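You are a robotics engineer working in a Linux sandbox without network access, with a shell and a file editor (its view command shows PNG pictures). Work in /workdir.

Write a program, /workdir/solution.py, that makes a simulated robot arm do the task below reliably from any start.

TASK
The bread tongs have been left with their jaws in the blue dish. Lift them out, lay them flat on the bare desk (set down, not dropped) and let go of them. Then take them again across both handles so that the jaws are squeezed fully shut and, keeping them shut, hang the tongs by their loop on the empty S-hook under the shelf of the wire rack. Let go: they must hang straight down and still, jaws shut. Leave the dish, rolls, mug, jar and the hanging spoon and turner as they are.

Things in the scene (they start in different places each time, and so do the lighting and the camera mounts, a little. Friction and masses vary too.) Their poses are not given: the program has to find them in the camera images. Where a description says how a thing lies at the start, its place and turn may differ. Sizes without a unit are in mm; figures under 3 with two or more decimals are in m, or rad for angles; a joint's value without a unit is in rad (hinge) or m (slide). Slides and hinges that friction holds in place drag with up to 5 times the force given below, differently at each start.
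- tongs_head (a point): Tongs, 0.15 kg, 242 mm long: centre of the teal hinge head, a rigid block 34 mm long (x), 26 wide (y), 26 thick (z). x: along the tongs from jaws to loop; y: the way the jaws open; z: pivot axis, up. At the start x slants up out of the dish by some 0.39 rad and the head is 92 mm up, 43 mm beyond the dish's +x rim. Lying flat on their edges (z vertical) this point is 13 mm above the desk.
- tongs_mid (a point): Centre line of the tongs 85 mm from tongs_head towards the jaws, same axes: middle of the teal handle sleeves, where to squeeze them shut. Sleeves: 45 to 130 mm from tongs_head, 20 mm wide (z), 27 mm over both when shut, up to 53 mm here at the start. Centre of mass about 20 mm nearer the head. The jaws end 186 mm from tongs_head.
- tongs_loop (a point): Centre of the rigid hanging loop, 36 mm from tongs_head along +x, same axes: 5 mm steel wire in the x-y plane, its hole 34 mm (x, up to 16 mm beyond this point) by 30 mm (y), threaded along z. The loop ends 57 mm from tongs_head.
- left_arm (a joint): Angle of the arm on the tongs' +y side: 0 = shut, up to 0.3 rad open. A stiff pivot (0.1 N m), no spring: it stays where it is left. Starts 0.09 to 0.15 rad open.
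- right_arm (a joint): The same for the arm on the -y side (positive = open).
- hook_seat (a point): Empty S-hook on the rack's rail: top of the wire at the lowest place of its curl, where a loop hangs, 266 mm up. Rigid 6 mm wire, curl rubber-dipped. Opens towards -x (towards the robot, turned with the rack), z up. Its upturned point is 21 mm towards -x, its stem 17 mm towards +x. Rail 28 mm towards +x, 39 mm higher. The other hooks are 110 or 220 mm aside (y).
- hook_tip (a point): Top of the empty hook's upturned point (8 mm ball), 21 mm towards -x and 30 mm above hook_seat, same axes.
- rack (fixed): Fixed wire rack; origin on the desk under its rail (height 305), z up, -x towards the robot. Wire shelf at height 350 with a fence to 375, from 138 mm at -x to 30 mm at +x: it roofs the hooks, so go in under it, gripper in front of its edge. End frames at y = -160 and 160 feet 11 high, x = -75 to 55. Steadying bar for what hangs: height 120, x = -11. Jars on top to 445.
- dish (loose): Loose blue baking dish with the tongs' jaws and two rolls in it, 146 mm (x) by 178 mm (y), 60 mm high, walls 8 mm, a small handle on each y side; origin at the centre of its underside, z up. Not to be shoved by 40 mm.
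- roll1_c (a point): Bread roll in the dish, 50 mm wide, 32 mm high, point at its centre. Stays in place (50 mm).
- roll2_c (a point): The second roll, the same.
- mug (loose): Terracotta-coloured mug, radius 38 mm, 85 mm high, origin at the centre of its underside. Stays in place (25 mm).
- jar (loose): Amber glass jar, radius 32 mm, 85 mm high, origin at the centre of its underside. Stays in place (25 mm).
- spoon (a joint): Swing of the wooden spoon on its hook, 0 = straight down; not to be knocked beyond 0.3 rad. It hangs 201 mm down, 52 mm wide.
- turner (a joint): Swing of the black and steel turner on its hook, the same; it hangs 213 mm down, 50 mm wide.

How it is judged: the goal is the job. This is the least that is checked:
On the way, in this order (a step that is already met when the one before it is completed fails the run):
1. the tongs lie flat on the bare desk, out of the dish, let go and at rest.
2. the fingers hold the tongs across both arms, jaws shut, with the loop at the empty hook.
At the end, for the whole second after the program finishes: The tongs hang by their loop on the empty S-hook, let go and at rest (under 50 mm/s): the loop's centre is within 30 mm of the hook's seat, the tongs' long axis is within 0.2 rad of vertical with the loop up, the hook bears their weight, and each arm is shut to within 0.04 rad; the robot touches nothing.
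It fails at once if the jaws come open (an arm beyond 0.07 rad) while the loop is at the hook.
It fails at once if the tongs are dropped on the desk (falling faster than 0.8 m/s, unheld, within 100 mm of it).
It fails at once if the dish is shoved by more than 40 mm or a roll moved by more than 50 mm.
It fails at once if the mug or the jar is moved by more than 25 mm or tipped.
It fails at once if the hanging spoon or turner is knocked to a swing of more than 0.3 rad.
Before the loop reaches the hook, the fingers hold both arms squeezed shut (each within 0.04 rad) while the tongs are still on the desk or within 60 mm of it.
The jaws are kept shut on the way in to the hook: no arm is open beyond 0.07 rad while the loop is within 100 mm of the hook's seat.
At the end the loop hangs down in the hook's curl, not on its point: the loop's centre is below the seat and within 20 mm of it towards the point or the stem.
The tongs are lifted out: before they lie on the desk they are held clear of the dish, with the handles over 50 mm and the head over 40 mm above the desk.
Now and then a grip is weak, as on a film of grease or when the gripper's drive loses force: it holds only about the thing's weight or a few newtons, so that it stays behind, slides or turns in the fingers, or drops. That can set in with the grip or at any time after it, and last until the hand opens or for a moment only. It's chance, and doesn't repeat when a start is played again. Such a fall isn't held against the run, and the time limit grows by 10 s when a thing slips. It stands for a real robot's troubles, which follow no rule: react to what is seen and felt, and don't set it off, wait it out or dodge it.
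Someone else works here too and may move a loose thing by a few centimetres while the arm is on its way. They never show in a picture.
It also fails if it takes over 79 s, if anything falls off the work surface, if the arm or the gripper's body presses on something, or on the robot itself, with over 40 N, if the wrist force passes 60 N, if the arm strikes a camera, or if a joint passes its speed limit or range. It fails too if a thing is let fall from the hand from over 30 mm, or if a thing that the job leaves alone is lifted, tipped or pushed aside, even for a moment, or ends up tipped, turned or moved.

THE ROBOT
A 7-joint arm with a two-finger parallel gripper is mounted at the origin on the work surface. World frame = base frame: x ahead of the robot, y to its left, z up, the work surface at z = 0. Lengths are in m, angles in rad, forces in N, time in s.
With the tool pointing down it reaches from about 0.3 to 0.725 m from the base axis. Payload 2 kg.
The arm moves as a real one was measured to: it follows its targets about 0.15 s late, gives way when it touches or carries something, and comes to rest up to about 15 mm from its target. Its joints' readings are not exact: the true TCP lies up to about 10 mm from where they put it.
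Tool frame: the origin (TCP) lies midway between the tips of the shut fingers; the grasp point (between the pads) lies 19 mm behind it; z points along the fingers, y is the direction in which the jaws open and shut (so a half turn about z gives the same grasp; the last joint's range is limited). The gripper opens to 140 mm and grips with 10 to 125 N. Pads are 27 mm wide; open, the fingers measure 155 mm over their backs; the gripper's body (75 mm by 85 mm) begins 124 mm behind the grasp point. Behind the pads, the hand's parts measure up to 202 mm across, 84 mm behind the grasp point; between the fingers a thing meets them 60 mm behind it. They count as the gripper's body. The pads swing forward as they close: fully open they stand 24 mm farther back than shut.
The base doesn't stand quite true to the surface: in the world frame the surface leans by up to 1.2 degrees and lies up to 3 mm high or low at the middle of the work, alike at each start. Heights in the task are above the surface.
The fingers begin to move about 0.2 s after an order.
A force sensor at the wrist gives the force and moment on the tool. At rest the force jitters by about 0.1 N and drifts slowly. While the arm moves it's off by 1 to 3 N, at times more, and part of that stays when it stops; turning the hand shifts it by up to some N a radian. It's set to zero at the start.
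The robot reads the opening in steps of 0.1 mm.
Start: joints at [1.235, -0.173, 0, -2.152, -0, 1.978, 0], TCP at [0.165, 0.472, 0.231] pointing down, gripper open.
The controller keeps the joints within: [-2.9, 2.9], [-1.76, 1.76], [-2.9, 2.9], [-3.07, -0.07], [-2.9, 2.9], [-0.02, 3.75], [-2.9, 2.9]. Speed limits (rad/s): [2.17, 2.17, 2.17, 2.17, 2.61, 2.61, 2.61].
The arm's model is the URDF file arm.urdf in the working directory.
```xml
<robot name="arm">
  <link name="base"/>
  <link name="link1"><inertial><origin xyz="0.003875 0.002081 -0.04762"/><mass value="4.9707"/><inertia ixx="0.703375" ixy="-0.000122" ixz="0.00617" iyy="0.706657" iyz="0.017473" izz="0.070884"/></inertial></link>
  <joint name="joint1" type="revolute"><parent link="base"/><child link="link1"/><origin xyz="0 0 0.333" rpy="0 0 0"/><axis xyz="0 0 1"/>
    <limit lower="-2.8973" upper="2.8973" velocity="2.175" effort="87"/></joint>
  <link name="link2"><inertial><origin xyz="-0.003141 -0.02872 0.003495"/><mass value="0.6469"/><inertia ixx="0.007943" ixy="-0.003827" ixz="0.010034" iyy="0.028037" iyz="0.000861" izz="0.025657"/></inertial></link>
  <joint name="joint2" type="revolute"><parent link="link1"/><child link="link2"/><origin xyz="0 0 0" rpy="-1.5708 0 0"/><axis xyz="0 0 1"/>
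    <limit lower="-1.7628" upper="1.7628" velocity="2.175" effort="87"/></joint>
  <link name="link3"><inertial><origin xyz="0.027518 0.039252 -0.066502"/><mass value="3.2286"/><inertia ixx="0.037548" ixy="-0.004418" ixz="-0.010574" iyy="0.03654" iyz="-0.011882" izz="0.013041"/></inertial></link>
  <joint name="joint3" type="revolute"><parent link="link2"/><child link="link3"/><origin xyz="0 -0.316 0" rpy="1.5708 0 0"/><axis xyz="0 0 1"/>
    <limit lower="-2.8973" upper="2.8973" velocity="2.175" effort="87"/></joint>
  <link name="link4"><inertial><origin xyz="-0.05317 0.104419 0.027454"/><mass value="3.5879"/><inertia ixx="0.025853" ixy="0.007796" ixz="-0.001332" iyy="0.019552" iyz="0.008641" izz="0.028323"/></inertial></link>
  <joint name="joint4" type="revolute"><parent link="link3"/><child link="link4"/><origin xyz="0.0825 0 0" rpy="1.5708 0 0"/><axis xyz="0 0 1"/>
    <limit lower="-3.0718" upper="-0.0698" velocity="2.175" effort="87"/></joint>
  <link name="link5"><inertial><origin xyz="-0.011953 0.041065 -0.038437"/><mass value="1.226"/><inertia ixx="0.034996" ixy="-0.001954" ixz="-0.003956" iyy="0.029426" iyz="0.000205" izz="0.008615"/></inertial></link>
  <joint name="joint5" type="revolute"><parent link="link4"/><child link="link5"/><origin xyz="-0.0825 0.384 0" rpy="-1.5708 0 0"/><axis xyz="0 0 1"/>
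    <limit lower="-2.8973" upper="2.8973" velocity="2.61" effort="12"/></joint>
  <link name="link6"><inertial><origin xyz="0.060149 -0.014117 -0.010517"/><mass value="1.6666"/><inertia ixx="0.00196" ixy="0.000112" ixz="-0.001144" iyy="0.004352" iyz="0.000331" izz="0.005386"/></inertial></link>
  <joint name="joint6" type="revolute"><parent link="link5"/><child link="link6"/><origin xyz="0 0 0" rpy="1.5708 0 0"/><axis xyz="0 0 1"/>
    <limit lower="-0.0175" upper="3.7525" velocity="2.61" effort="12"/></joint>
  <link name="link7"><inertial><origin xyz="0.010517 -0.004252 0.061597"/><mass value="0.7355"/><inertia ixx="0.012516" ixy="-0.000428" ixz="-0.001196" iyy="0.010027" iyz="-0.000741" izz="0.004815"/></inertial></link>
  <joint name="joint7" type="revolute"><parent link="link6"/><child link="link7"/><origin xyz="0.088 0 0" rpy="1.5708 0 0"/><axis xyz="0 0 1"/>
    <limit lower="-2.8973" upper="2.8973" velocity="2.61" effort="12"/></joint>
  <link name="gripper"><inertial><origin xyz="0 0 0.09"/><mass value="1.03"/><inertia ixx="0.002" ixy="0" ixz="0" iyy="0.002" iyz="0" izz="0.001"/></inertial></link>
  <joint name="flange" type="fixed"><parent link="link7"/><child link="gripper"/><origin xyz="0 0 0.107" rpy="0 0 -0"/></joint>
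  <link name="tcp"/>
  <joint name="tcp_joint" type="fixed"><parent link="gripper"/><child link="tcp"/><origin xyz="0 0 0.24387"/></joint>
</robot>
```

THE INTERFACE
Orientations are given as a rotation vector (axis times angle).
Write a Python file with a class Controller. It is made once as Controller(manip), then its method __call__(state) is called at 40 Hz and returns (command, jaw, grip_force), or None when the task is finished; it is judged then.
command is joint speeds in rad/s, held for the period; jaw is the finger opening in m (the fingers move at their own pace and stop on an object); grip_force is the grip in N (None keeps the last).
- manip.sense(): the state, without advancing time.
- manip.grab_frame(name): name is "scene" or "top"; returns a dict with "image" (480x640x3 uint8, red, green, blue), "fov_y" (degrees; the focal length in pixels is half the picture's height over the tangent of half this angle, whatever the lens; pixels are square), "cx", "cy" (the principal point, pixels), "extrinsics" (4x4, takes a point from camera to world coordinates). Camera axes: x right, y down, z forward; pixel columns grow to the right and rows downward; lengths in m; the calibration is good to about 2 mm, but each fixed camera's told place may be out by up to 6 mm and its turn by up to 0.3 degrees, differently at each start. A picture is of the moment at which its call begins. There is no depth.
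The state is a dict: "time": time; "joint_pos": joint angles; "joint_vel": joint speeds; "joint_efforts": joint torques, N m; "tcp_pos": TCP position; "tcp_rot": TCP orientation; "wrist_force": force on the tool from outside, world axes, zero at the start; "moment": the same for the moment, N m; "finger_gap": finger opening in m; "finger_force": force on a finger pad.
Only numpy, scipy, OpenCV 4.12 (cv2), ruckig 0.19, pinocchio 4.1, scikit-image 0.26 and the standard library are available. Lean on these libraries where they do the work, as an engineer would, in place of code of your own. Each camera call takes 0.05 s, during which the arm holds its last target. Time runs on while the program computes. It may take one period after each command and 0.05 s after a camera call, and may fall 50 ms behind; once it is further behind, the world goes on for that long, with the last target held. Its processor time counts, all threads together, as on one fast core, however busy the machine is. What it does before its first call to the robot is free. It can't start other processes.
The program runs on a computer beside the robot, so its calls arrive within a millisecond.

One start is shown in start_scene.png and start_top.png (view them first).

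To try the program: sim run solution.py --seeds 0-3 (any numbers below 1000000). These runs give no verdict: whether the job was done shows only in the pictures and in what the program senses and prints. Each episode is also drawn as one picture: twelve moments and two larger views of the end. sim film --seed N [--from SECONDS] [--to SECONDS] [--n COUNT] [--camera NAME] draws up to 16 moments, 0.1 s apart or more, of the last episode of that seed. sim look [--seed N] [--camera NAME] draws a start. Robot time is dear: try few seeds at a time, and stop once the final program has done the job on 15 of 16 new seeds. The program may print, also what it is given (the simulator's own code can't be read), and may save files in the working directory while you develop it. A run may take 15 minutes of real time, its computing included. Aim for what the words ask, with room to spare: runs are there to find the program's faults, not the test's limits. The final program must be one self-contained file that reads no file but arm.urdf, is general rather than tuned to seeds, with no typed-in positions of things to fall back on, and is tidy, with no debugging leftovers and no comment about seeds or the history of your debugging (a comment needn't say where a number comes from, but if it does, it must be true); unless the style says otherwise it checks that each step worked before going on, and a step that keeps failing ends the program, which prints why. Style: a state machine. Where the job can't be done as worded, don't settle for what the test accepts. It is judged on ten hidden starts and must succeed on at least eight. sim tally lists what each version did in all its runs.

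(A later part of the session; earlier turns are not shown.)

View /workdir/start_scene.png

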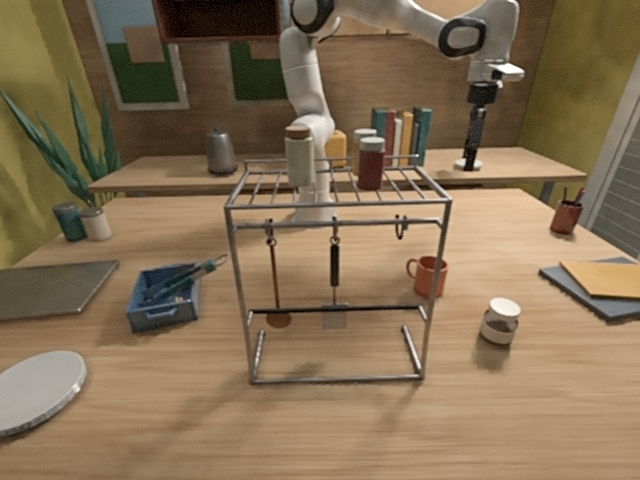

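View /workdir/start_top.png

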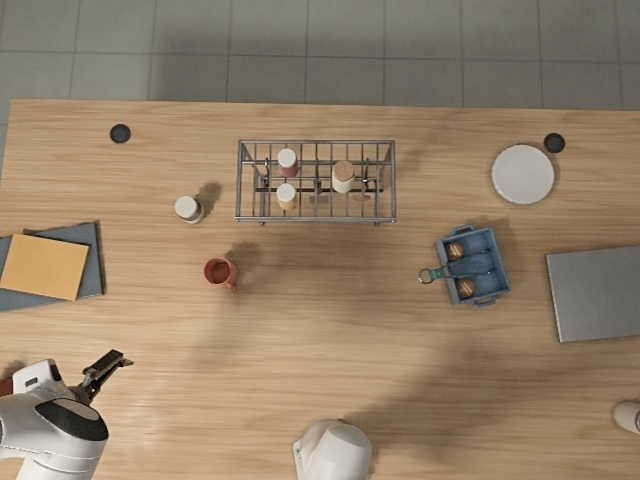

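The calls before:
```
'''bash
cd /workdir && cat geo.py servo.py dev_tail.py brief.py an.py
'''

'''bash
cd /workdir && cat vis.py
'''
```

```text
import collections
import functools
import itertools

import cv2
import numpy as np
import pinocchio as pin
import ruckig
from scipy.interpolate import CubicSpline
from scipy.linalg import block_diag
from scipy.optimize import least_squares
from skimage.feature import peak_local_max

cv2.setNumThreads(1)
inv = np.linalg.inv
norm = np.linalg.norm
DT = 0.025


# ---------------------------------------------------------------- geometry

def pose(rotvec=(0, 0, 0), at=(0, 0, 0)):
    T = np.eye(4)
    T[:3, :3] = pin.exp3(np.array(rotvec, float))
    T[:3, 3] = at
    return T


def shift(x=0.0, y=0.0, z=0.0):
    return pose(at=(x, y, z))


def placed(at, yaw, slant=0.0):
    """Pose whose x axis points along `yaw` and rises by `slant`."""
    return pose((0, 0, yaw), at) @ pose((0, -slant, 0))


def heading(T):
    return np.arctan2(-T[0, 1], T[1, 1])


def wrap(angle):
    return (angle + np.pi) % (2 * np.pi) - np.pi


def apply(T, points):
    return np.asarray(points) @ T[:3, :3].T + T[:3, 3]


def between(A, B, step=0.02, turn=0.1):
    """Poses on the straight way from A (left out) to B."""
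    rot, way = pin.log3(B[:3, :3] @ A[:3, :3].T), B[:3, 3] - A[:3, 3]
    count = int(max(norm(way) / step, norm(rot) / turn)) + 1
    return [shift(*(A[:3, 3] + s * way)) @ pose(s * rot) @ shift(*-A[:3, 3]) @ A
            for s in np.arange(1, count + 1) / count]


def through(corners, **spacing):
    return [T for A, B in zip(corners, corners[1:]) for T in between(A, B, **spacing)]


def box(T, low, high):
    """An obstacle: the corners `low` and `high` are given in the frame T."""
    low, high = np.array(low), np.array(high)
    return inv(T @ shift(*(low + high) / 2)), (high - low) / 2


def box_distance(points, boxes):
    """Signed distance of each point from the nearest box."""
    frames, halves = map(np.array, zip(*boxes))
    local = (points @ frames[:, :3, :3].reshape(-1, 3).T).reshape(*points.shape[:-1], -1, 3)
    out = np.abs(local + frames[:, :3, 3]) - halves
    return (norm(np.maximum(out, 0), axis=-1) + np.minimum(out.max(-1), 0)).min(-1)


# ---------------------------------------------------------------- the arm

# Spheres (x, y, z, radius) round the wrist, in the frames of links 5 (0), 6 (1) and 7 (2).
WRIST = np.array([[0, 0.04, 0, 0.07], [0, 0.05, -0.1, 0.06], [0.088, 0.02, 0, 0.06],
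                  [0, 0, 0.07, 0.05], [0.045, 0.045, 0.08, 0.032]])
WRIST_LINKS = [0, 0, 1, 2, 2]


def hand_spheres(opening):
    """Spheres round the gripper in the TCP frame; the first lies at the grasp point."""
    fingers = [[0, side * y, z, r] for side in (-1, 1) for y, z, r in
               ((opening / 2 + 0.004, -0.018, 0.016), (opening / 2 + 0.008, -0.05, 0.018),
                (0.04 + opening / 3.5, -0.09, 0.022), (0.035, -0.13, 0.03))]
    return np.array([[0, 0, -0.019, 0.01], [0, 0, -0.175, 0.044], [0, 0, -0.22, 0.044]] + fingers)


class Arm:
    """Kinematics in the desk frame."""

    def __init__(self):
        self.model = pin.buildModelFromUrdf("arm.urdf")
        self.data = self.model.createData()
        self.frame = self.model.getFrameId("tcp")
        self.low = self.model.lowerPositionLimit + 0.14
        self.high = self.model.upperPositionLimit - 0.14
        self.base = np.eye(4)

    def tcp(self, q):
        pin.framesForwardKinematics(self.model, self.data, q)
        return self.base @ self.data.oMf[self.frame].homogeneous

    def linearise(self, q, tool):
        """Pose and Jacobian of the frame `tool`, which is given relative to the TCP."""
        J = pin.computeFrameJacobian(self.model, self.data, q, self.frame, pin.LOCAL)
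        hand = self.tcp(q)
        J[:3] -= pin.skew(tool[:3, 3]) @ J[3:]
        return hand @ tool, np.vstack([hand[:3, :3] @ J[:3], hand[:3, :3] @ J[3:]])

    def solve(self, poses, guess, tool=np.eye(4), start=None, twist=0.003):
        """Smooth joint path that takes `tool` through `poses`, away from the joint limits.

        `twist` is the scale of the turn about the vertical that may be given up for that.
        Returns the path, the worst miss in m and the path's cost.
        """
        Q, count = np.array(guess, float), len(poses)
        weight = 1 / np.array([2e-4, 2e-4, 2e-4, 0.003, 0.003, twist])
        steps = np.eye(count) - np.eye(count, k=-1)
        first = np.zeros_like(Q)
        if start is None:
            steps[0] = 0
        else:
            first[0] = start
        steps, first = steps / 0.08, first / 0.08
        smooth = np.kron(steps.T @ steps, np.eye(7))
        upright = np.array([0, 0, 1.5, 0, 0, 0, 0])
        for _ in range(40):
            over = np.clip(Q, self.low, self.high) - Q
            rough = first - steps @ Q
            H = smooth + np.diag((3e3 * (over != 0) + upright + 2).ravel())
            g = 3e3 * over - upright * Q + steps.T @ rough
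            cost, miss = (3e3 * over ** 2 + upright * Q ** 2 + rough ** 2).sum(), 0.0
            for i, goal in enumerate(poses):
                T, J = self.linearise(Q[i], tool)
                e = weight * np.r_[goal[:3, 3] - T[:3, 3], 0, 0, 0]
                turn = pin.log3(T[:3, :3] @ goal[:3, :3].T)
                e[3:] = -weight[3:] * turn
                J = weight[:, None] * J
                H[7 * i:7 * i + 7, 7 * i:7 * i + 7] += J.T @ J
                g[i] += J.T @ e
                cost, miss = cost + e @ e, max(miss, norm(e[:5]) / weight[0])
            step = np.linalg.solve(H, g.ravel()).reshape(Q.shape)
            size = np.abs(step).max()
            Q += step * min(1, 0.25 / size)
            if size < 0.004:
                break
        return Q, max(miss, np.abs(over).max() - 0.08), cost

    def track(self, poses, q, tool=np.eye(4)):
        """First guess of a joint path, found pose by pose from q."""
        path = []
        for goal in poses:
            for _ in range(2):
                T, J = self.linearise(q, tool)
                e = np.r_[goal[:3, 3] - T[:3, 3], pin.log3(goal[:3, :3] @ T[:3, :3].T)]
                q = np.clip(q + J.T @ np.linalg.solve(J @ J.T + 1e-3 * np.eye(6), e), self.low, self.high)
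            path.append(q)
        return path

    def rods(self, q):
        """The arm as a few thick rods (start, end, radius)."""
        tcp = self.tcp(q)
        points = [self.base[:3, 3]] + [apply(self.base, self.data.oMi[j].translation) for j in (2, 3, 4, 5, 7)]
        points += [apply(tcp, [0, 0, -0.24]), tcp[:3, 3]]
        return list(zip(points, points[1:], (0.15, 0.1, 0.1, 0.11, 0.11, 0.1, 0.09)))

    def spheres(self, Q, hand):
        """Centres of the wrist's spheres and of `hand` (given in the TCP frame) along a path."""
        frames = []
        for q in Q:
            tcp = self.tcp(q)
            frames.append([self.base @ self.data.oMi[j].homogeneous for j in (5, 6, 7)] + [tcp])
        link = np.r_[WRIST_LINKS, np.full(len(hand), 3)]
        balls = np.vstack([WRIST, hand])
        F = np.array(frames)[:, link]
        return np.einsum("nsij,sj->nsi", F[..., :3, :3], balls[:, :3]) + F[..., :3, 3], balls[:, 3]

    def clearances(self, Q, hand, boxes, floor=True):
        """Distance of each sphere at each knot from the nearest box, or from the desk."""
        centres, radii = self.spheres(Q, hand)
        gaps = box_distance(centres, boxes)
        if floor:
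            gaps = np.minimum(gaps, centres[..., 2])
        return gaps - radii, centres

    def route(self, q0, q1, hand, boxes, via=(), margin=0.045):
        """Joint path from q0 to q1 that keeps clear of the boxes, and its least clearance."""
        count = int(np.clip(np.abs(q1 - q0).max() / 0.25, 8, 16))
        ends = np.array([self.tcp(q0)[:3, 3], *via, self.tcp(q1)[:3, 3]])
        run = np.r_[0, np.cumsum(norm(np.diff(ends, axis=0), axis=1) + 1e-3)]
        line = np.stack([np.interp(np.linspace(0, run[-1], count + 2), run, c) for c in ends.T], 1)[1:-1]
        wanted = np.minimum(margin, self.clearances([q0, q1], hand, boxes)[0].min(0))

        def local(Q, push):
            gaps, centres = self.clearances(Q, hand, boxes)
            return np.hstack([(centres[:, len(WRIST)] - line) / 0.06, push * np.maximum(wanted - gaps, 0),
                              (Q - np.clip(Q, self.low, self.high)) / 0.02])

        first = np.diff(np.eye(count + 2), axis=0) / 0.3
        smooth = np.vstack([first, np.diff(first, axis=0) * 3])

        def residuals(x, push):
            Q = x.reshape(-1, 7)
            return np.r_[local(Q, push).ravel(), (smooth @ np.vstack([q0, Q, q1])).ravel()]

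        def jacobian(x, push):
            Q = x.reshape(-1, 7)
            here = local(Q, push)
            blocks = np.stack([(local(Q + 1e-4 * e, push) - here) / 1e-4 for e in np.eye(7)], -1)
            return np.vstack([block_diag(*blocks), np.kron(smooth[:, 1:-1], np.eye(7))])

        x = np.linspace(q0, q1, count + 2)[1:-1].ravel()
        for push in (0, 150):
            x = least_squares(residuals, x, jacobian, args=(push,), max_nfev=12, ftol=1e-2).x
        path = CubicSpline(np.arange(count + 2), np.vstack([q0, x.reshape(-1, 7), q1]))
        Q = path(np.arange(1, 2 * count + 3) / 2)
        return Q, self.clearances(Q, hand, boxes)[0].min()


def resampled(path, count):
    return CubicSpline(np.linspace(0, 1, len(path)), path)(np.linspace(0, 1, count))


class Servo:
    """Turns a joint reference into speed commands for the soft, sticky arm.

    The arm behaves as a delayed spring and damper, partly in the joints and partly at the
    flange, with dry friction. Its target is led by the stretch that this model predicts, and
    feedback takes out the rest.
    """

    JOINT_STIFFNESS = np.diag([41.0, 38, 60, 38, 40, 23, 10])
    FLANGE_STIFFNESS = np.diag([650.0] * 3 + [15.0] * 3)
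    JOINT_DAMPING = np.diag([4.7, 9, 5.6, 6.5, 3.5, 1.3, 0.9])
    FLANGE_DAMPING = np.diag([23.0] * 3 + [1.9] * 3)
    FRICTION = np.array([0.85, 0.5, 0.85, 1.3, 0.85, 0.8, 0.42])
    DELAY = 4

    def __init__(self, arm, q):
        self.arm = arm
        self.flange = arm.model.getFrameId("gripper")
        self.target = q.copy()
        self.history = collections.deque([q] * (self.DELAY + 1), self.DELAY + 1)
        self.trim = np.zeros(7)

    def command(self, reference, q):
        model, data, past = self.arm.model, self.arm.data, self.history
        past.append(reference)
        speed = (past[-1] - past[-2]) / DT
        accel = np.clip((past[-1] - 2 * past[-2] + past[-3]) / DT ** 2, -6, 6)
        error = np.clip(past[0] - q, -0.03, 0.03)
        J = pin.computeFrameJacobian(model, data, q, self.flange, pin.LOCAL)
        stiffness = self.JOINT_STIFFNESS + J.T @ self.FLANGE_STIFFNESS @ J
        torque = ((self.JOINT_DAMPING + J.T @ self.FLANGE_DAMPING @ J) @ speed
                  + 0.7 * pin.crba(model, data, q) @ accel
                  + 0.9 * self.FRICTION * np.clip((speed + error) / 0.01, -1, 1))
        self.trim = np.clip(self.trim + 3 * DT * error, -0.03, 0.03)
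        wanted = reference + np.linalg.solve(stiffness, torque) + 0.35 * error + self.trim
        wanted = np.clip(wanted, model.lowerPositionLimit + 0.03, model.upperPositionLimit - 0.03)
        command = np.clip((wanted - self.target) / DT, -1.9, 1.9)
        self.target += command * DT
        return command


import pickle, os
np.set_printoptions(precision=3, suppress=True, linewidth=200)
_Base = Controller
_last = [None]
def _spy(name):
    f = globals()[name]
    def g(views, *a):
        s = f(views, *a); c = _last[0]
        extra = ''
        if name == 'find_held_tongs':
            d = inv(a[0]) @ s.pose; extra = f'{(d @ LOOP - LOOP)[:3, 3] * 1e3} {pin.log3(d[:3, :3])}'
        if name == 'find_hanging_tongs':
            extra = f'{(inv(a[0]) @ s.pose @ LOOP)[:3, 3] * 1e3}'
        print(f'         {name[5:-6]} {s.score:.2f} {s.pose[:3, 3]} h{heading(s.pose):.2f} s{slant_of(s.pose):.2f} r{s.pose[2, 1]:.2f} {s.angles} {extra}')
        c.shots.append((name, c.state['time'], [v.rgb.astype(np.uint8) for v in views], tuple(s), a if name != 'find_moved_tongs' else tuple(a[0]), c.state['joint_pos'], list(c.map.boxes)))
        return s
    globals()[name] = g
for _n in ('find_loose_tongs', 'find_moved_tongs', 'find_hanging_tongs', 'find_held_tongs'): _spy(_n)
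_route = Arm.route
def _r(self, *a):
    Q, room = _route(self, *a)
    if room < .015: print(f'         route room {room:.3f}')
    return Q, room
Arm.route = _r
class Controller(_Base):
    def __init__(s, m):
        _last[0] = s; s.shots = []; s.log = []; s.tag = ''; s.saved = 0; s.low = False; s.touched = s.first = None
        super().__init__(m)
    def say(s, t):
        s.tag = t; super().say(t + f"   [gap {s.state['finger_gap'] * 1e3:.1f} ff {s.state['finger_force']:.0f}]" + (f" loop {(inv(s.seat) @ s.tongs() @ LOOP)[:3, 3] * 1e3}" if t == 'release' else ''))
    def save(s):
        name = 'log/r%d_%d' % tuple(s.seat[:2, 3] * 1000)
        if not s.saved: print('        ', name)
        mode = 'ab' if s.saved else 'wb'; s.saved += 1
        with open(name, mode) as f:
            pickle.dump((s.log, s.shots, dict(cameras=[(c, h.astype(np.uint8)) for c, h in s.cameras], seat=s.seat, rack=s.rack, base=s.arm.base) if s.saved == 1 else None), f)
        s.log = []; s.shots = []
    def __call__(s, st):
        out = super().__call__(st)
        low = s.grip is not None and st['finger_force'] < 35 and s.force > 50
        if low != s.low: print(f"         {st['time']:.2f} finger force {st['finger_force']:.1f} gap {st['finger_gap']:.4f}")
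        s.low = low
        if s.grip is None and s.jaw > .05 and st['finger_gap'] > .05 and st['finger_force'] > .3 and s.tag != s.touched:
            s.touched = s.tag; print(f"         {st['time']:.2f} open finger force {st['finger_force']:.1f} in {s.tag}")
        if s.first is None and hasattr(s, 'map') and s.map.boxes: s.first = list(s.map.boxes)
        if out is None and s.first:
            s.map.update(s.look()[0], s.arm.rods(st['joint_pos'])); c = lambda B: np.array([inv(F)[:2, 3] for F, h in B if abs(inv(F)[1, 3]) < .47 and inv(F)[0, 3] < .65])
            print('         shifts', (norm(c(s.first)[:, None] - c(s.map.boxes), axis=-1).min(1) * 1e3).round())
        s.log.append(dict(st, ref=s.reference, past=s.servo.history[0], tag=s.tag, grip=s.grip, qt=s.servo.target.copy()))
        if hasattr(s, 'seat') and (out is None or s.shots or len(s.log) > 40): s.save()
        return out
import sys,re
txt=sys.stdin.read();open('last.txt','w').write(txt)
N='survey locate approach grasp lift lay_down locate approach grasp lift carry aim thread lower release verify done:'.split()
for b in re.split(r'(?m)^(?=seed \d+: )',txt):
    if not b.strip(): continue
    st=re.findall(r'(?m)^ +[\d.]+ s  (\S+)',b);L=[l for l in b.split('\n') if 'drawn' not in l]
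    if st==N and ': ran' in L[0] and not re.search(r'\d finger force',b):
        h=[l for l in L if ' held ' in l];f=lambda l:re.findall(r'\[[^\]]*\]',l)
        print(L[0][:21],L[1][L[1].index('{'):],re.search(r'log/\S+',b)[0],'scores',*re.findall(r'(?:loose|held|hanging) ([\d.]+)',b),'\n     dish',f(h[0])[2],'aim',f(h[-2])[2],'lower',f(h[-1])[2],'seat',f([l for l in L if 'release' in l][0])[-1],'hang',*[l.split(']',1)[1] for l in L if 'hanging' in l][-1:],*re.findall(r'room \S+|shifts.*|[\d.]+ open finger force \S+ in \w+',b))
    else: print('\n'.join(L))
exec(open('tv.py').read().split("if __name__")[0])
FR=pickle.load(open('data/s0.pkl','rb'))
def load(n):
    log=[];sh=[];me=None
    with open('log/'+n,'rb') as f:
        while True:
            try: a,b,c=pickle.load(f)
            except EOFError: break
            log+=a;sh+=b;me=me or c
    return log,sh,me
def views(s,me): return [View(dict(FR[c][0],image=im),cam,h.astype(np.float32)) for c,im,(cam,h) in zip(('top','scene'),s[2],me['cameras'])]
def trace(n,t0,t1,step=4):
    log,sh,me=load(n);A=Arm();A.base=me['base']
    for l in [l for l in log if t0<=l['time']<=t1][::step]:
        T=A.tcp(l['joint_pos']);P=A.tcp(l['past']);x=''
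        if l['grip'] is not None: g=inv(l['grip'])@LOOP;T=T@g;P=P@g
        print(f"{l['time']:.2f} {l['tag'][:9]:9}",((inv(me['seat'])@T if T[2,3]>.2 else T)[:3,3]*1e3).round(1),((T-P)[:3,3]*1e3).round(1),l['wrist_force'].round(1),l['moment'].round(2),round(l['finger_gap']*1e3,1),round(l['finger_force'],1))
def shots(n,out='a'):
    log,sh,me=load(n);sheet([draw(views(s,me),Sighting(*s[3]),f'{s[0][5:-6]} {s[1]:.1f}',3,110) for s in sh],out,6)
```

```text


# ---------------------------------------------------------------- pictures

def sample(image, pixels):
    """Bilinear samples of an image at pixels of shape (n, ..., 2)."""
    grid = pixels.astype(np.float32).reshape(len(pixels), -1, 2)
    values = cv2.remap(image, grid, None, cv2.INTER_LINEAR, borderMode=cv2.BORDER_REPLICATE)
    return values.reshape(pixels.shape[:-1] + image.shape[2:])


def unit(vectors):
    return vectors / (norm(vectors, axis=-1, keepdims=True) + 1e-12)


class View:
    """A picture with its camera. `hidden` marks the pixels that the rack covers."""

    def __init__(self, frame, camera=None, hidden=None):
        self.rgb = frame["image"].astype(np.float32)
        self.grey = cv2.cvtColor(self.rgb, cv2.COLOR_RGB2GRAY)
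        self.focal = len(self.grey) / 2 / np.tan(np.radians(frame["fov_y"]) / 2)
        self.centre = np.array([frame["cx"], frame["cy"]]) - 0.5
        self.camera = np.array(frame["extrinsics"]) if camera is None else camera
        self.hidden = np.zeros_like(self.grey) if hidden is None else hidden

    def project(self, points, camera=None):
        camera = self.camera if camera is None else camera
        local = (points - camera[:3, 3]) @ camera[:3, :3]
        return local[..., :2] / local[..., 2:] * self.focal + self.centre

    def lift(self, pixel, height):
        """The point at `height` that is seen at `pixel`."""
        ray = self.camera[:3, :3] @ np.r_[(pixel - self.centre) / self.focal, 1]
        return self.camera[:3, 3] + ray * (height - self.camera[2, 3]) / ray[2]

    def plan(self, image, xs, ys, height):
        """The image resampled on a level grid."""
        return sample(image, self.project(np.stack(np.broadcast_arrays(xs[:, None], ys, height), -1)))

    def pixel_size(self, points):
        return (points - self.camera[:3, 3]) @ self.camera[:3, 2] / self.focal

    def cover(self, rods):
        """Mask of the pixels covered by rods, each given as (start, end, radius)."""
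        mask = np.zeros_like(self.grey)
        for start, end, radius in rods:
            width = round(2 * radius / self.pixel_size((start + end) / 2) + 1.5)
            ends = np.round(self.project(np.array([start, end])) * 16).astype(int).tolist()
            cv2.line(mask, *ends, 1, width, shift=4)
        return mask

    def match(self, points, tangents, radii, reach, outward=None):
        """Finds edges (radius 0) and wires across the given lines: pixels, normals, weights.

        An edge that is brighter on its `outward` side is preferred.
        """
        pixels = self.project(points)
        along = unit(self.project(points + 0.002 * tangents) - pixels)
        normals = along[:, ::-1] * [1, -1]
        half = np.where(radii > 0, np.maximum(radii / self.pixel_size(points), 0.9), 0)[:, None]
        offsets = np.arange(-reach, reach + 0.01, 0.25)

        def profile(across):
            line = pixels[:, None] + normals[:, None] * (offsets + across)[..., None]
            return sum(sample(self.grey, line + k * along[:, None]) for k in (-1, 0, 1)) / 3

        rise = profile(half + 0.7) - profile(half - 0.7)
        strength = np.sqrt(np.abs(rise * (profile(0.7 - half) - profile(-0.7 - half))))
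        if outward is not None:
            side = ((self.project(points + outward) - pixels) * normals).sum(1, keepdims=True)
            strength *= np.where(rise * side < 0, 0.3, 1)
        strength *= np.exp(-0.5 * (offsets / reach) ** 2)
        best = strength.argmax(1)
        found = pixels + normals * offsets[best, None]
        weights = np.clip(strength.max(1) / 15, 0, 1) * (best > 0) * (best < len(offsets) - 1)
        return found, normals, weights * (1 - sample(self.hidden, found))

    @functools.cached_property
    def chroma(self):
        smooth = cv2.GaussianBlur(self.rgb, (0, 0), 1.2)
        return cv2.split(smooth / (cv2.transform(smooth, np.ones((1, 3)))[..., None] + 20))

    @functools.cached_property
    def teal(self):
        red, green, blue = self.chroma
        return np.clip(np.minimum(0.6 * (green - red) + 0.012, green - blue + 0.03) / 0.04, 0, 1)

    @functools.cached_property
    def edges(self):
        """Edge strength in each of eight directions, beyond that of the surroundings."""
        level = np.log(self.grey + 25)
        dx, dy = (cv2.Sobel(level, cv2.CV_32F, *d, scale=1 / 8) for d in ((1, 0), (0, 1)))
        size, angle = cv2.cartToPolar(dx, dy)
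        size = np.clip(size / 0.08 - 0.15, 0, 1) * (1 - self.hidden)
        cos, sin = cv2.polarToCart(None, 2 * angle)
        maps = [size * np.maximum(cos * float(np.cos(a)) + sin * float(np.sin(a)), 0) ** 2
                for a in np.arange(8) * np.pi / 4]
        benefit_of_doubt = 0.08 * cv2.GaussianBlur(self.hidden, (0, 0), 1.1)
        return np.array([cv2.GaussianBlur(m, (0, 0), 1.1) - 0.7 * cv2.blur(m, (13, 13)) + benefit_of_doubt
                         for m in maps])


def fit_matches(misses, x, prior, spread, scale):
    """Minimises pixel misses, robustly, with a Gaussian prior on the parameters."""
    def residuals(x):
        r = misses(x)
        return np.r_[np.sign(r) * scale * np.sqrt(np.log1p((r / scale) ** 2)), (x - prior) / spread]

    return least_squares(residuals, x, x_scale=np.minimum(spread, 0.02), max_nfev=5).x


def spaced(start, end, step):
    """Evenly spaced points on a line, and its direction."""
    start, end = np.array(start, float), np.array(end, float)
    count = max(2, round(norm(end - start) / step))
    return start + (np.arange(count)[:, None] + 0.5) / count * (end - start), unit(end - start)


# ---------------------------------------------------------------- the rack

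SHELF_HEIGHT = 0.35
SEAT = np.array([-0.028, 0, 0.266])
HOOKS = (-0.11, 0.0, 0.11)
RACK_WIRES = (
    [((x, -0.16, z), (x, 0.16, z), r) for x, z, r in
     ((0.03, 0.35, 0.004), (-0.138, 0.35, 0.004), (-0.138, 0.374, 0.003),
      (0, 0.305, 0.004), (-0.011, 0.12, 0.004), (0.055, 0.003, 0.004))]
    + [((x0, y, z0), (x1, y, z1), r) for y in (-0.16, 0.16) for x0, z0, x1, z1, r in
       ((-0.138, 0.35, 0.03, 0.35, 0.004), (0.051, 0.0055, 0.03, 0.35, 0.005),
        (-0.075, 0.0055, 0.055, 0.0055, 0.0055))]
    + [((-0.138, y, 0.35), (0.03, y, 0.35), 0.002) for y in 0.032 * np.arange(-4, 5)])


def search_rack(top):
    """Rough pose of the rack, from the pattern of its shelf in the top picture."""
    grey, step, half = top.grey.astype(np.uint8), 0.003, 70
    thin = np.minimum(cv2.absdiff(grey, cv2.medianBlur(grey, 13)), 30).astype(np.float32)
    xs, ys = np.arange(0.25, 1.05, step), np.arange(-0.55, 0.55, step)
    plan = cv2.GaussianBlur(top.plan(thin, xs, ys, SHELF_HEIGHT), (0, 0), 1)
    found = []
    for yaw in np.arange(-0.6, 0.6, 0.025):
        pattern = np.zeros((2 * half + 1,) * 2, np.float32)
        for start, end, radius in RACK_WIRES:
            if start[2] == end[2] == SHELF_HEIGHT:
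                ends = apply(pose((0, 0, yaw)), [start, end])[:, 1::-1] / step + half
                cv2.line(pattern, *np.round(ends * 16).astype(int).tolist(), radius, shift=4)
        pattern = cv2.GaussianBlur(pattern, (0, 0), 1)
        pattern -= cv2.GaussianBlur(pattern, (0, 0), 4)
        _, score, _, (j, i) = cv2.minMaxLoc(cv2.matchTemplate(plan, pattern / norm(pattern), cv2.TM_CCORR))
        found.append((score, xs[i + half], ys[j + half], yaw))
    _, x, y, yaw = max(found)
    return placed((x, y, 0), yaw)


def fit_rack(views):
    """Pose of the rack and the share of its wires seen. Corrects the views' cameras to agree."""
    rough, told = search_rack(views[0]), [view.camera for view in views]
    lines = [(*spaced(start, end, 0.012), radius) for start, end, radius in RACK_WIRES]
    points = np.vstack([p for p, _, _ in lines])
    tangents = np.vstack([np.tile(t, (len(p), 1)) for p, t, _ in lines])
    radii = np.concatenate([np.full(len(p), r) for p, _, r in lines])
    spread = np.r_[0.012, 0.012, 1, 1, 1, 0.006, ([0.003] * 3 + [0.0035] * 3) * 2]

    def frames(x):
        return [T @ pose(*d) for T, d in zip([rough] + told, x.reshape(3, 2, 3))]

    def misses(x):
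        rack, *cameras = frames(x)
        return np.concatenate([((view.project(apply(rack, points), camera) - found) * normals).sum(1) * weights
                               for view, camera, (found, normals, weights) in zip(views, cameras, matches)])

    x, rack = np.zeros(18), rough
    for reach in (9, 6, 3, 2):
        matches = [view.match(apply(rack, points), tangents @ rack[:3, :3].T, radii, r)
                   for view, r in zip(views, (min(reach, 4), reach))]
        x = fit_matches(misses, x, 0, spread, reach / 4)
        rack, views[0].camera, views[1].camera = frames(x)
    weights = np.concatenate([weights for _, _, weights in matches])
    return rack, np.mean((weights > 0.3) & (np.abs(misses(x)) < weights))


def find_empty_hook(scene, rack):
    """Sideways place of the hook with no handle or blade under it, and its lead over the next."""
    colour = np.log(scene.rgb + 10)

    def contrast(y, aside, heights):
        strip = [[[SEAT[0], y + side, z] for z in heights] for side in (-aside, aside, -0.002, 0, 0.002)]
        values = sample(colour, scene.project(apply(rack, strip)))
        return np.median(norm(values[:2, None] - values[2:], axis=-1).min(0).max(0))

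    contrasts = [contrast(y, 0.017, np.arange(0.16, 0.235, 0.003))
                 + contrast(y, 0.036, np.arange(0.072, 0.096, 0.003)) for y in HOOKS]
    empty, second = np.argsort(contrasts)[:2]
    return HOOKS[empty], contrasts[second] - contrasts[empty]


def rack_cover(view, rack, taken):
    """Mask of the pixels covered by the rack, its hooks and the things on the hooks `taken`."""
    curl = [(-0.049, 0.294), (-0.044, 0.273), (-0.028, 0.263), (-0.012, 0.275), (-0.009, 0.312),
            (0.009, 0.312), (0.011, 0.295)]
    hooks = [((x0, y, z0), (x1, y, z1), 0.0035) for y in HOOKS for (x0, z0), (x1, z1) in zip(curl, curl[1:])]
    hanging = [((SEAT[0], y, top), (SEAT[0], y, bottom), radius) for y in taken
               for top, bottom, radius in ((0.31, 0.12, 0.008), (0.1, 0.085, 0.028))]
    return view.cover([(*apply(rack, [start, end]), radius) for start, end, radius in RACK_WIRES + hooks + hanging])


# ---------------------------------------------------------------- things on the desk

class DeskMap:
    """Where things stand on the desk: whatever has not the colour of its wood."""

    STEP = 0.004
    XS, YS = np.arange(0.14, 0.76, STEP), np.arange(-0.6, 0.6, STEP)

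    def __init__(self, rack):
        self.rack = rack
        self.taken = np.zeros((len(self.XS), len(self.YS)), bool)
        self.blue = self.taken.copy()
        self.boxes = []

    def update(self, top, ignored):
        """Takes in a new top picture, but for what lies behind the rods `ignored`."""
        red, green, blue, covered = (top.plan(image, self.XS, self.YS, 0.055)
                                     for image in (*top.chroma, top.cover(ignored)))
        warmth, redness, known = red - blue, red - green, covered == 0
        odd = (warmth < 0.55 * np.median(warmth[known])) | (redness > np.median(redness[known]) + 0.07)
        self.taken[known], self.blue[known] = odd[known], warmth[known] < -0.03
        solid = cv2.morphologyEx(self.taken.astype(np.uint8), cv2.MORPH_CLOSE, np.ones((9, 9)))
        solid = cv2.morphologyEx(solid, cv2.MORPH_OPEN, np.ones((7, 7)))
        self.boxes = []
        count, labels = cv2.connectedComponents(solid)
        for label in range(1, count):
            cells = np.argwhere(labels == label)
            points = cells * self.STEP + [self.XS[0], self.YS[0]]
            centre, size, turn = cv2.minAreaRect(points.astype(np.float32))
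            x, y, _ = apply(inv(self.rack), [*centre, 0])
            if x > -0.08 and abs(y) < 0.19:
                continue
            half = np.maximum(np.array(size) / 2, 0.038)
            height = 0.06 if self.blue[tuple(cells.T)].mean() > 0.3 else 0.085
            self.boxes.append(box(placed((*centre, 0), np.radians(turn)), (*-half, -0.1), (*half, height)))


# ---------------------------------------------------------------- the tongs

LOOP = shift(0.036)
JAW_END = -0.186
LOOP_END = 0.057
FLAT_HEIGHT = 0.013
SHUT = (0.0, 0.0)


class Outline:
    """Points on the tongs' edges and on the wire of their loop."""

    def __init__(self):
        rows = [(0, (0.034 + 0.0203 * np.cos(a), 0.0177 * np.sin(a), 0), (-np.sin(a), np.cos(a), 0),
                 np.zeros(3), np.zeros(3), 0.0025) for a in np.linspace(-2.1, 2.1, 20)]

        def block(arm, start, end, width, height, step, axes):
            way = np.subtract(end, start)
            T = placed((*np.add(start, way / 2), 0), np.arctan2(way[1], way[0]))
            half = T[:3, :3].T * np.array([norm(way), width, height])[:, None] / 2
            for axis, a, b in itertools.product(axes, (-1, 1), (-1, 1)):
                one, other = a * half[axis - 1], b * half[axis - 2]
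                middle = T[:3, 3] + one + other
                points, tangent = spaced(middle - half[axis], middle + half[axis], step)
                rows.extend((arm, p, tangent, one, other, 0) for p in points)

        block(0, (-0.0155, 0), (0.016, 0), 0.025, 0.023, 0.007, (0, 1, 2))
        for arm in (-1, 1):
            block(arm, (-0.130, arm * 0.0108), (-0.045, arm * 0.0108), 0.0054, 0.017, 0.012, (0, 2))
            block(arm, (-0.045, arm * 0.0105), (-0.020, arm * 0.0105), 0.003, 0.017, 0.012, (0,))
            block(arm, (JAW_END, arm * 0.0015), (-0.153, arm * 0.012), 0.002, 0.025, 0.007, (0, 2))
        self.arm, self.point, self.tangent, self.face, self.other_face, self.radius = map(np.array, zip(*rows))
        self.teal = np.array([[x, y, 0] for x in (-0.009, 0, 0.009) for y in (-0.006, 0.006)]
                             + [[x, y, 0] for x in (-0.06, -0.09, -0.12) for y in (-0.0105, 0.0105)])

    @staticmethod
    def opened(points, arm, angles):
        turn = np.where(arm > 0, -angles[0], np.where(arm < 0, angles[1], 0))
        x, y, z = points.T
        return np.stack([x * np.cos(turn) - y * np.sin(turn), x * np.sin(turn) + y * np.cos(turn), z], -1)

    def showing(self, poses, view):
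        """Which points lie on the silhouette, for each of the poses."""
        eye = np.einsum("nij,ni->nj", poses[:, :3, :3], view.camera[:3, 3] - poses[:, :3, 3])
        return ((eye @ self.face.T) * (eye @ self.other_face.T) < 0) | (self.radius > 0)

    def score(self, poses, angles, views):
        """How well each of the poses explains the pictures: about 0 for chance, 1 for a fine fit."""
        teal_arm = np.sign(self.teal[:, 1]) * (self.teal[:, 0] < -0.02)
        points, total = self.opened(self.point, self.arm, angles), np.zeros(len(poses))
        cloud = np.vstack([points, points + 0.002 * self.tangent, self.opened(self.teal, teal_arm, angles)])
        cloud = np.c_[cloud, np.ones(len(cloud))].T.astype(np.float32)
        count = len(points)
        for view in views:
            x, y, z = ((inv(view.camera) @ poses)[:, :3].astype(np.float32) @ cloud).transpose(1, 0, 2)
            u, v = x / z * np.float32(view.focal), y / z * np.float32(view.focal)
            du, dv = (w[:, count:2 * count] - w[:, :count] for w in (u, v))
            across = np.rint(np.arctan2(du, -dv) * (8 / np.pi)).astype(np.int32) & 7
            rows, columns = (np.clip(w + np.float32(c + 0.5), 0, size - 1).astype(np.int32)
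                             for w, c, size in zip((v, u), view.centre[::-1], view.grey.shape))
            showing = self.showing(poses, view)
            edges = view.edges[across, rows[:, :count], columns[:, :count]]
            total += 1.6 * (edges * showing).sum(1) / showing.sum(1)
            total += 0.2 * view.teal[rows[:, 2 * count:], columns[:, 2 * count:]].mean(1)
        return total

    def refine(self, rough, angles, views, spread, reaches=(4, 3, 2, 2)):
        """Fits pose and arm angles; `spread` is that of the turn, shift and angles from `rough`."""
        def misses(x):
            points = apply(rough @ pose(x[:3], x[3:6]), self.opened(self.point, self.arm, x[6:]))
            return np.concatenate([((view.project(points[used]) - found) * normals).sum(1) * weights
                                   for view, used, (found, normals, weights) in matches])

        prior = np.r_[np.zeros(6), angles]
        x, T = prior, rough
        for reach in reaches:
            points, matches = apply(T, self.opened(self.point, self.arm, x[6:])), []
            for view in views:
                used = self.showing(T[None], view)[0]
                tangents, outward = (v[used] @ T[:3, :3].T for v in (self.tangent, self.face + self.other_face))
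                matches.append((view, used, view.match(points[used], tangents, self.radius[used], reach, outward)))
            x = fit_matches(misses, x, prior, spread, reach / 3)
            T = rough @ pose(x[:3], x[3:6])
        return Sighting(self.score(T[None], x[6:], views)[0], T, x[6:])

    def best(self, poses, openings, views, spread, tries):
        """Refines the most promising distinct poses and returns the winner."""
        poses = np.array(poses)
        scores = np.array([self.score(poses, angles, views) for angles in openings])
        marks = poses @ np.array([[0.036, 0, 0, 1], [-0.15, 0, 0, 1], [0, 0, 0.01, 1]]).T
        results = []
        for _ in range(tries):
            k, i = np.unravel_index(scores.argmax(), scores.shape)
            results.append(self.refine(poses[i], openings[k], views, spread))
            scores[:, norm(marks - marks[i], axis=1).max(1) < 0.008] = -1
        return max(results, key=lambda sighting: sighting.score)


Sighting = collections.namedtuple("Sighting", "score pose angles")
OUTLINE = Outline()

# Head height and slant of tongs that lie flat, lean out of the dish, lie on it or are propped up.
RESTS = [(FLAT_HEIGHT, 0), (0.092, 0.39), (0.073, 0), (0.03, -0.4)] + [
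    (FLAT_HEIGHT - JAW_END * np.sin(slant), slant) for slant in (0.2, 0.65, 0.95, 1.25)]


def find_loose_tongs(views, boxes):
    """Looks for the tongs at rest anywhere in reach, starting from teal spots in the top picture."""
    top = views[0]
    spots = cv2.blur(top.teal, (9, 9))
    heads = []
    for row, column in peak_local_max(spots, min_distance=6, threshold_abs=0.08):
        pixel = np.array([column, row], float)
        x, y, _ = top.lift(pixel, 0.05)
        if x > 0.1 and 0.2 < np.hypot(x, y) < 0.78 and abs(y) < 0.55:
            heads.append(pixel)
    if not heads:
        return Sighting(0, np.eye(4), np.zeros(2))
    turns = np.array([pose((0, 0, yaw)) for yaw in np.arange(0, 2 * np.pi, 0.1)])
    rests = [(h, pose((0, -slant, 0))) for h, slant in RESTS] + [(0.018, pose((np.pi / 2, 0, 0)))]
    poses = np.concatenate([shift(*top.lift(pixel, height)) @ turns @ rest
                            for pixel in heads[:5] for height, rest in rests])
    poses = poses[box_distance(poses[:, :3, 3], boxes) > 0]
    spread = np.array([0.01, 0.1, 0.1, 0.01, 0.01, 0.01, 0.03, 0.03])
    _, T, angles = OUTLINE.best(poses, [SHUT, (0.12, 0.12)], views, spread, 5)
    if angles.sum() < 0.03:
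        T, angles = T @ pose((0, 0, (angles[1] - angles[0]) / 2)), SHUT
        spread[6:] = 0.002
    if T[2, 3] < 0.025 and abs(T[2, 2]) > 0.993:
        T = placed((*T[:2, 3], FLAT_HEIGHT), heading(T))
        spread[[0, 1, 5]] = 0.002, 0.002, 0.0005
    return OUTLINE.refine(T, angles, views, spread)


def find_moved_tongs(views, last):
    """Looks for tongs that may have been pushed some way over the desk since the sighting `last`."""
    spread = np.array([0.003, 0.003, 0.03, 0.005, 0.005, 0.001, 0.003, 0.003])
    middle, offsets = apply(last.pose, [-0.065, 0, 0]), np.arange(-0.06, 0.061, 0.005)
    turns = np.array([shift(*middle) @ pose((0, 0, a)) @ shift(*-middle) @ last.pose
                      for a in np.arange(-3, 4) * 0.08])
    pushed = np.concatenate([shift(x, y) @ turns for x in offsets for y in offsets])
    unmoved = OUTLINE.refine(last.pose, last.angles, views, spread, (2, 2))
    other = OUTLINE.best(pushed, [last.angles], views, spread, 2)
    return other if other.score > 1.15 * unmoved.score else unmoved


def find_hanging_tongs(views, seat):
    """Looks for shut tongs that hang from the hook."""
    poses = [seat @ pose((roll, pitch, 0)) @ placed((x, 0, -0.016), twist, np.pi / 2) @ inv(LOOP)
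             for roll in (-0.06, -0.03, 0, 0.03, 0.06) for pitch in (-0.04, 0, 0.04, 0.08)
             for x in (-0.004, 0, 0.004) for twist in (-0.3, 0, 0.3)]
    return OUTLINE.best(poses, [SHUT], views, np.array([0.1, 0.03, 0.03] + [0.003] * 3 + [0.02] * 2), 2)


def find_held_tongs(views, expected, grip):
    """Looks for shut tongs between the pads, however they may have slid or turned there.

    `expected` is their pose if they have not, and `grip` the grasp point in their frame.
    """
    spread = np.array([0.005, 0.003, 0.012, 0.01, 0.01, 0.01, 0.003, 0.003])
    near = [expected @ shift(*d) for d in itertools.product(np.arange(-6, 7) * 0.003, repeat=3)]
    sighting = OUTLINE.best(near, [SHUT], views, spread, 3)
    turns = np.array([shift(*grip) @ pose((0, a, 0)) @ shift(*-grip) for a in np.arange(-2, 2, 0.07)])
    slid = np.concatenate([expected @ turns @ shift(x, 0, z)
                           for x in np.arange(-0.115, 0.07, 0.006) for z in (-0.008, 0, 0.008)])
    spread[1] = 0.1
    other = OUTLINE.best(slid, [SHUT], views, spread, 3)
    return other if other.score > 1.15 * sighting.score else sighting
```

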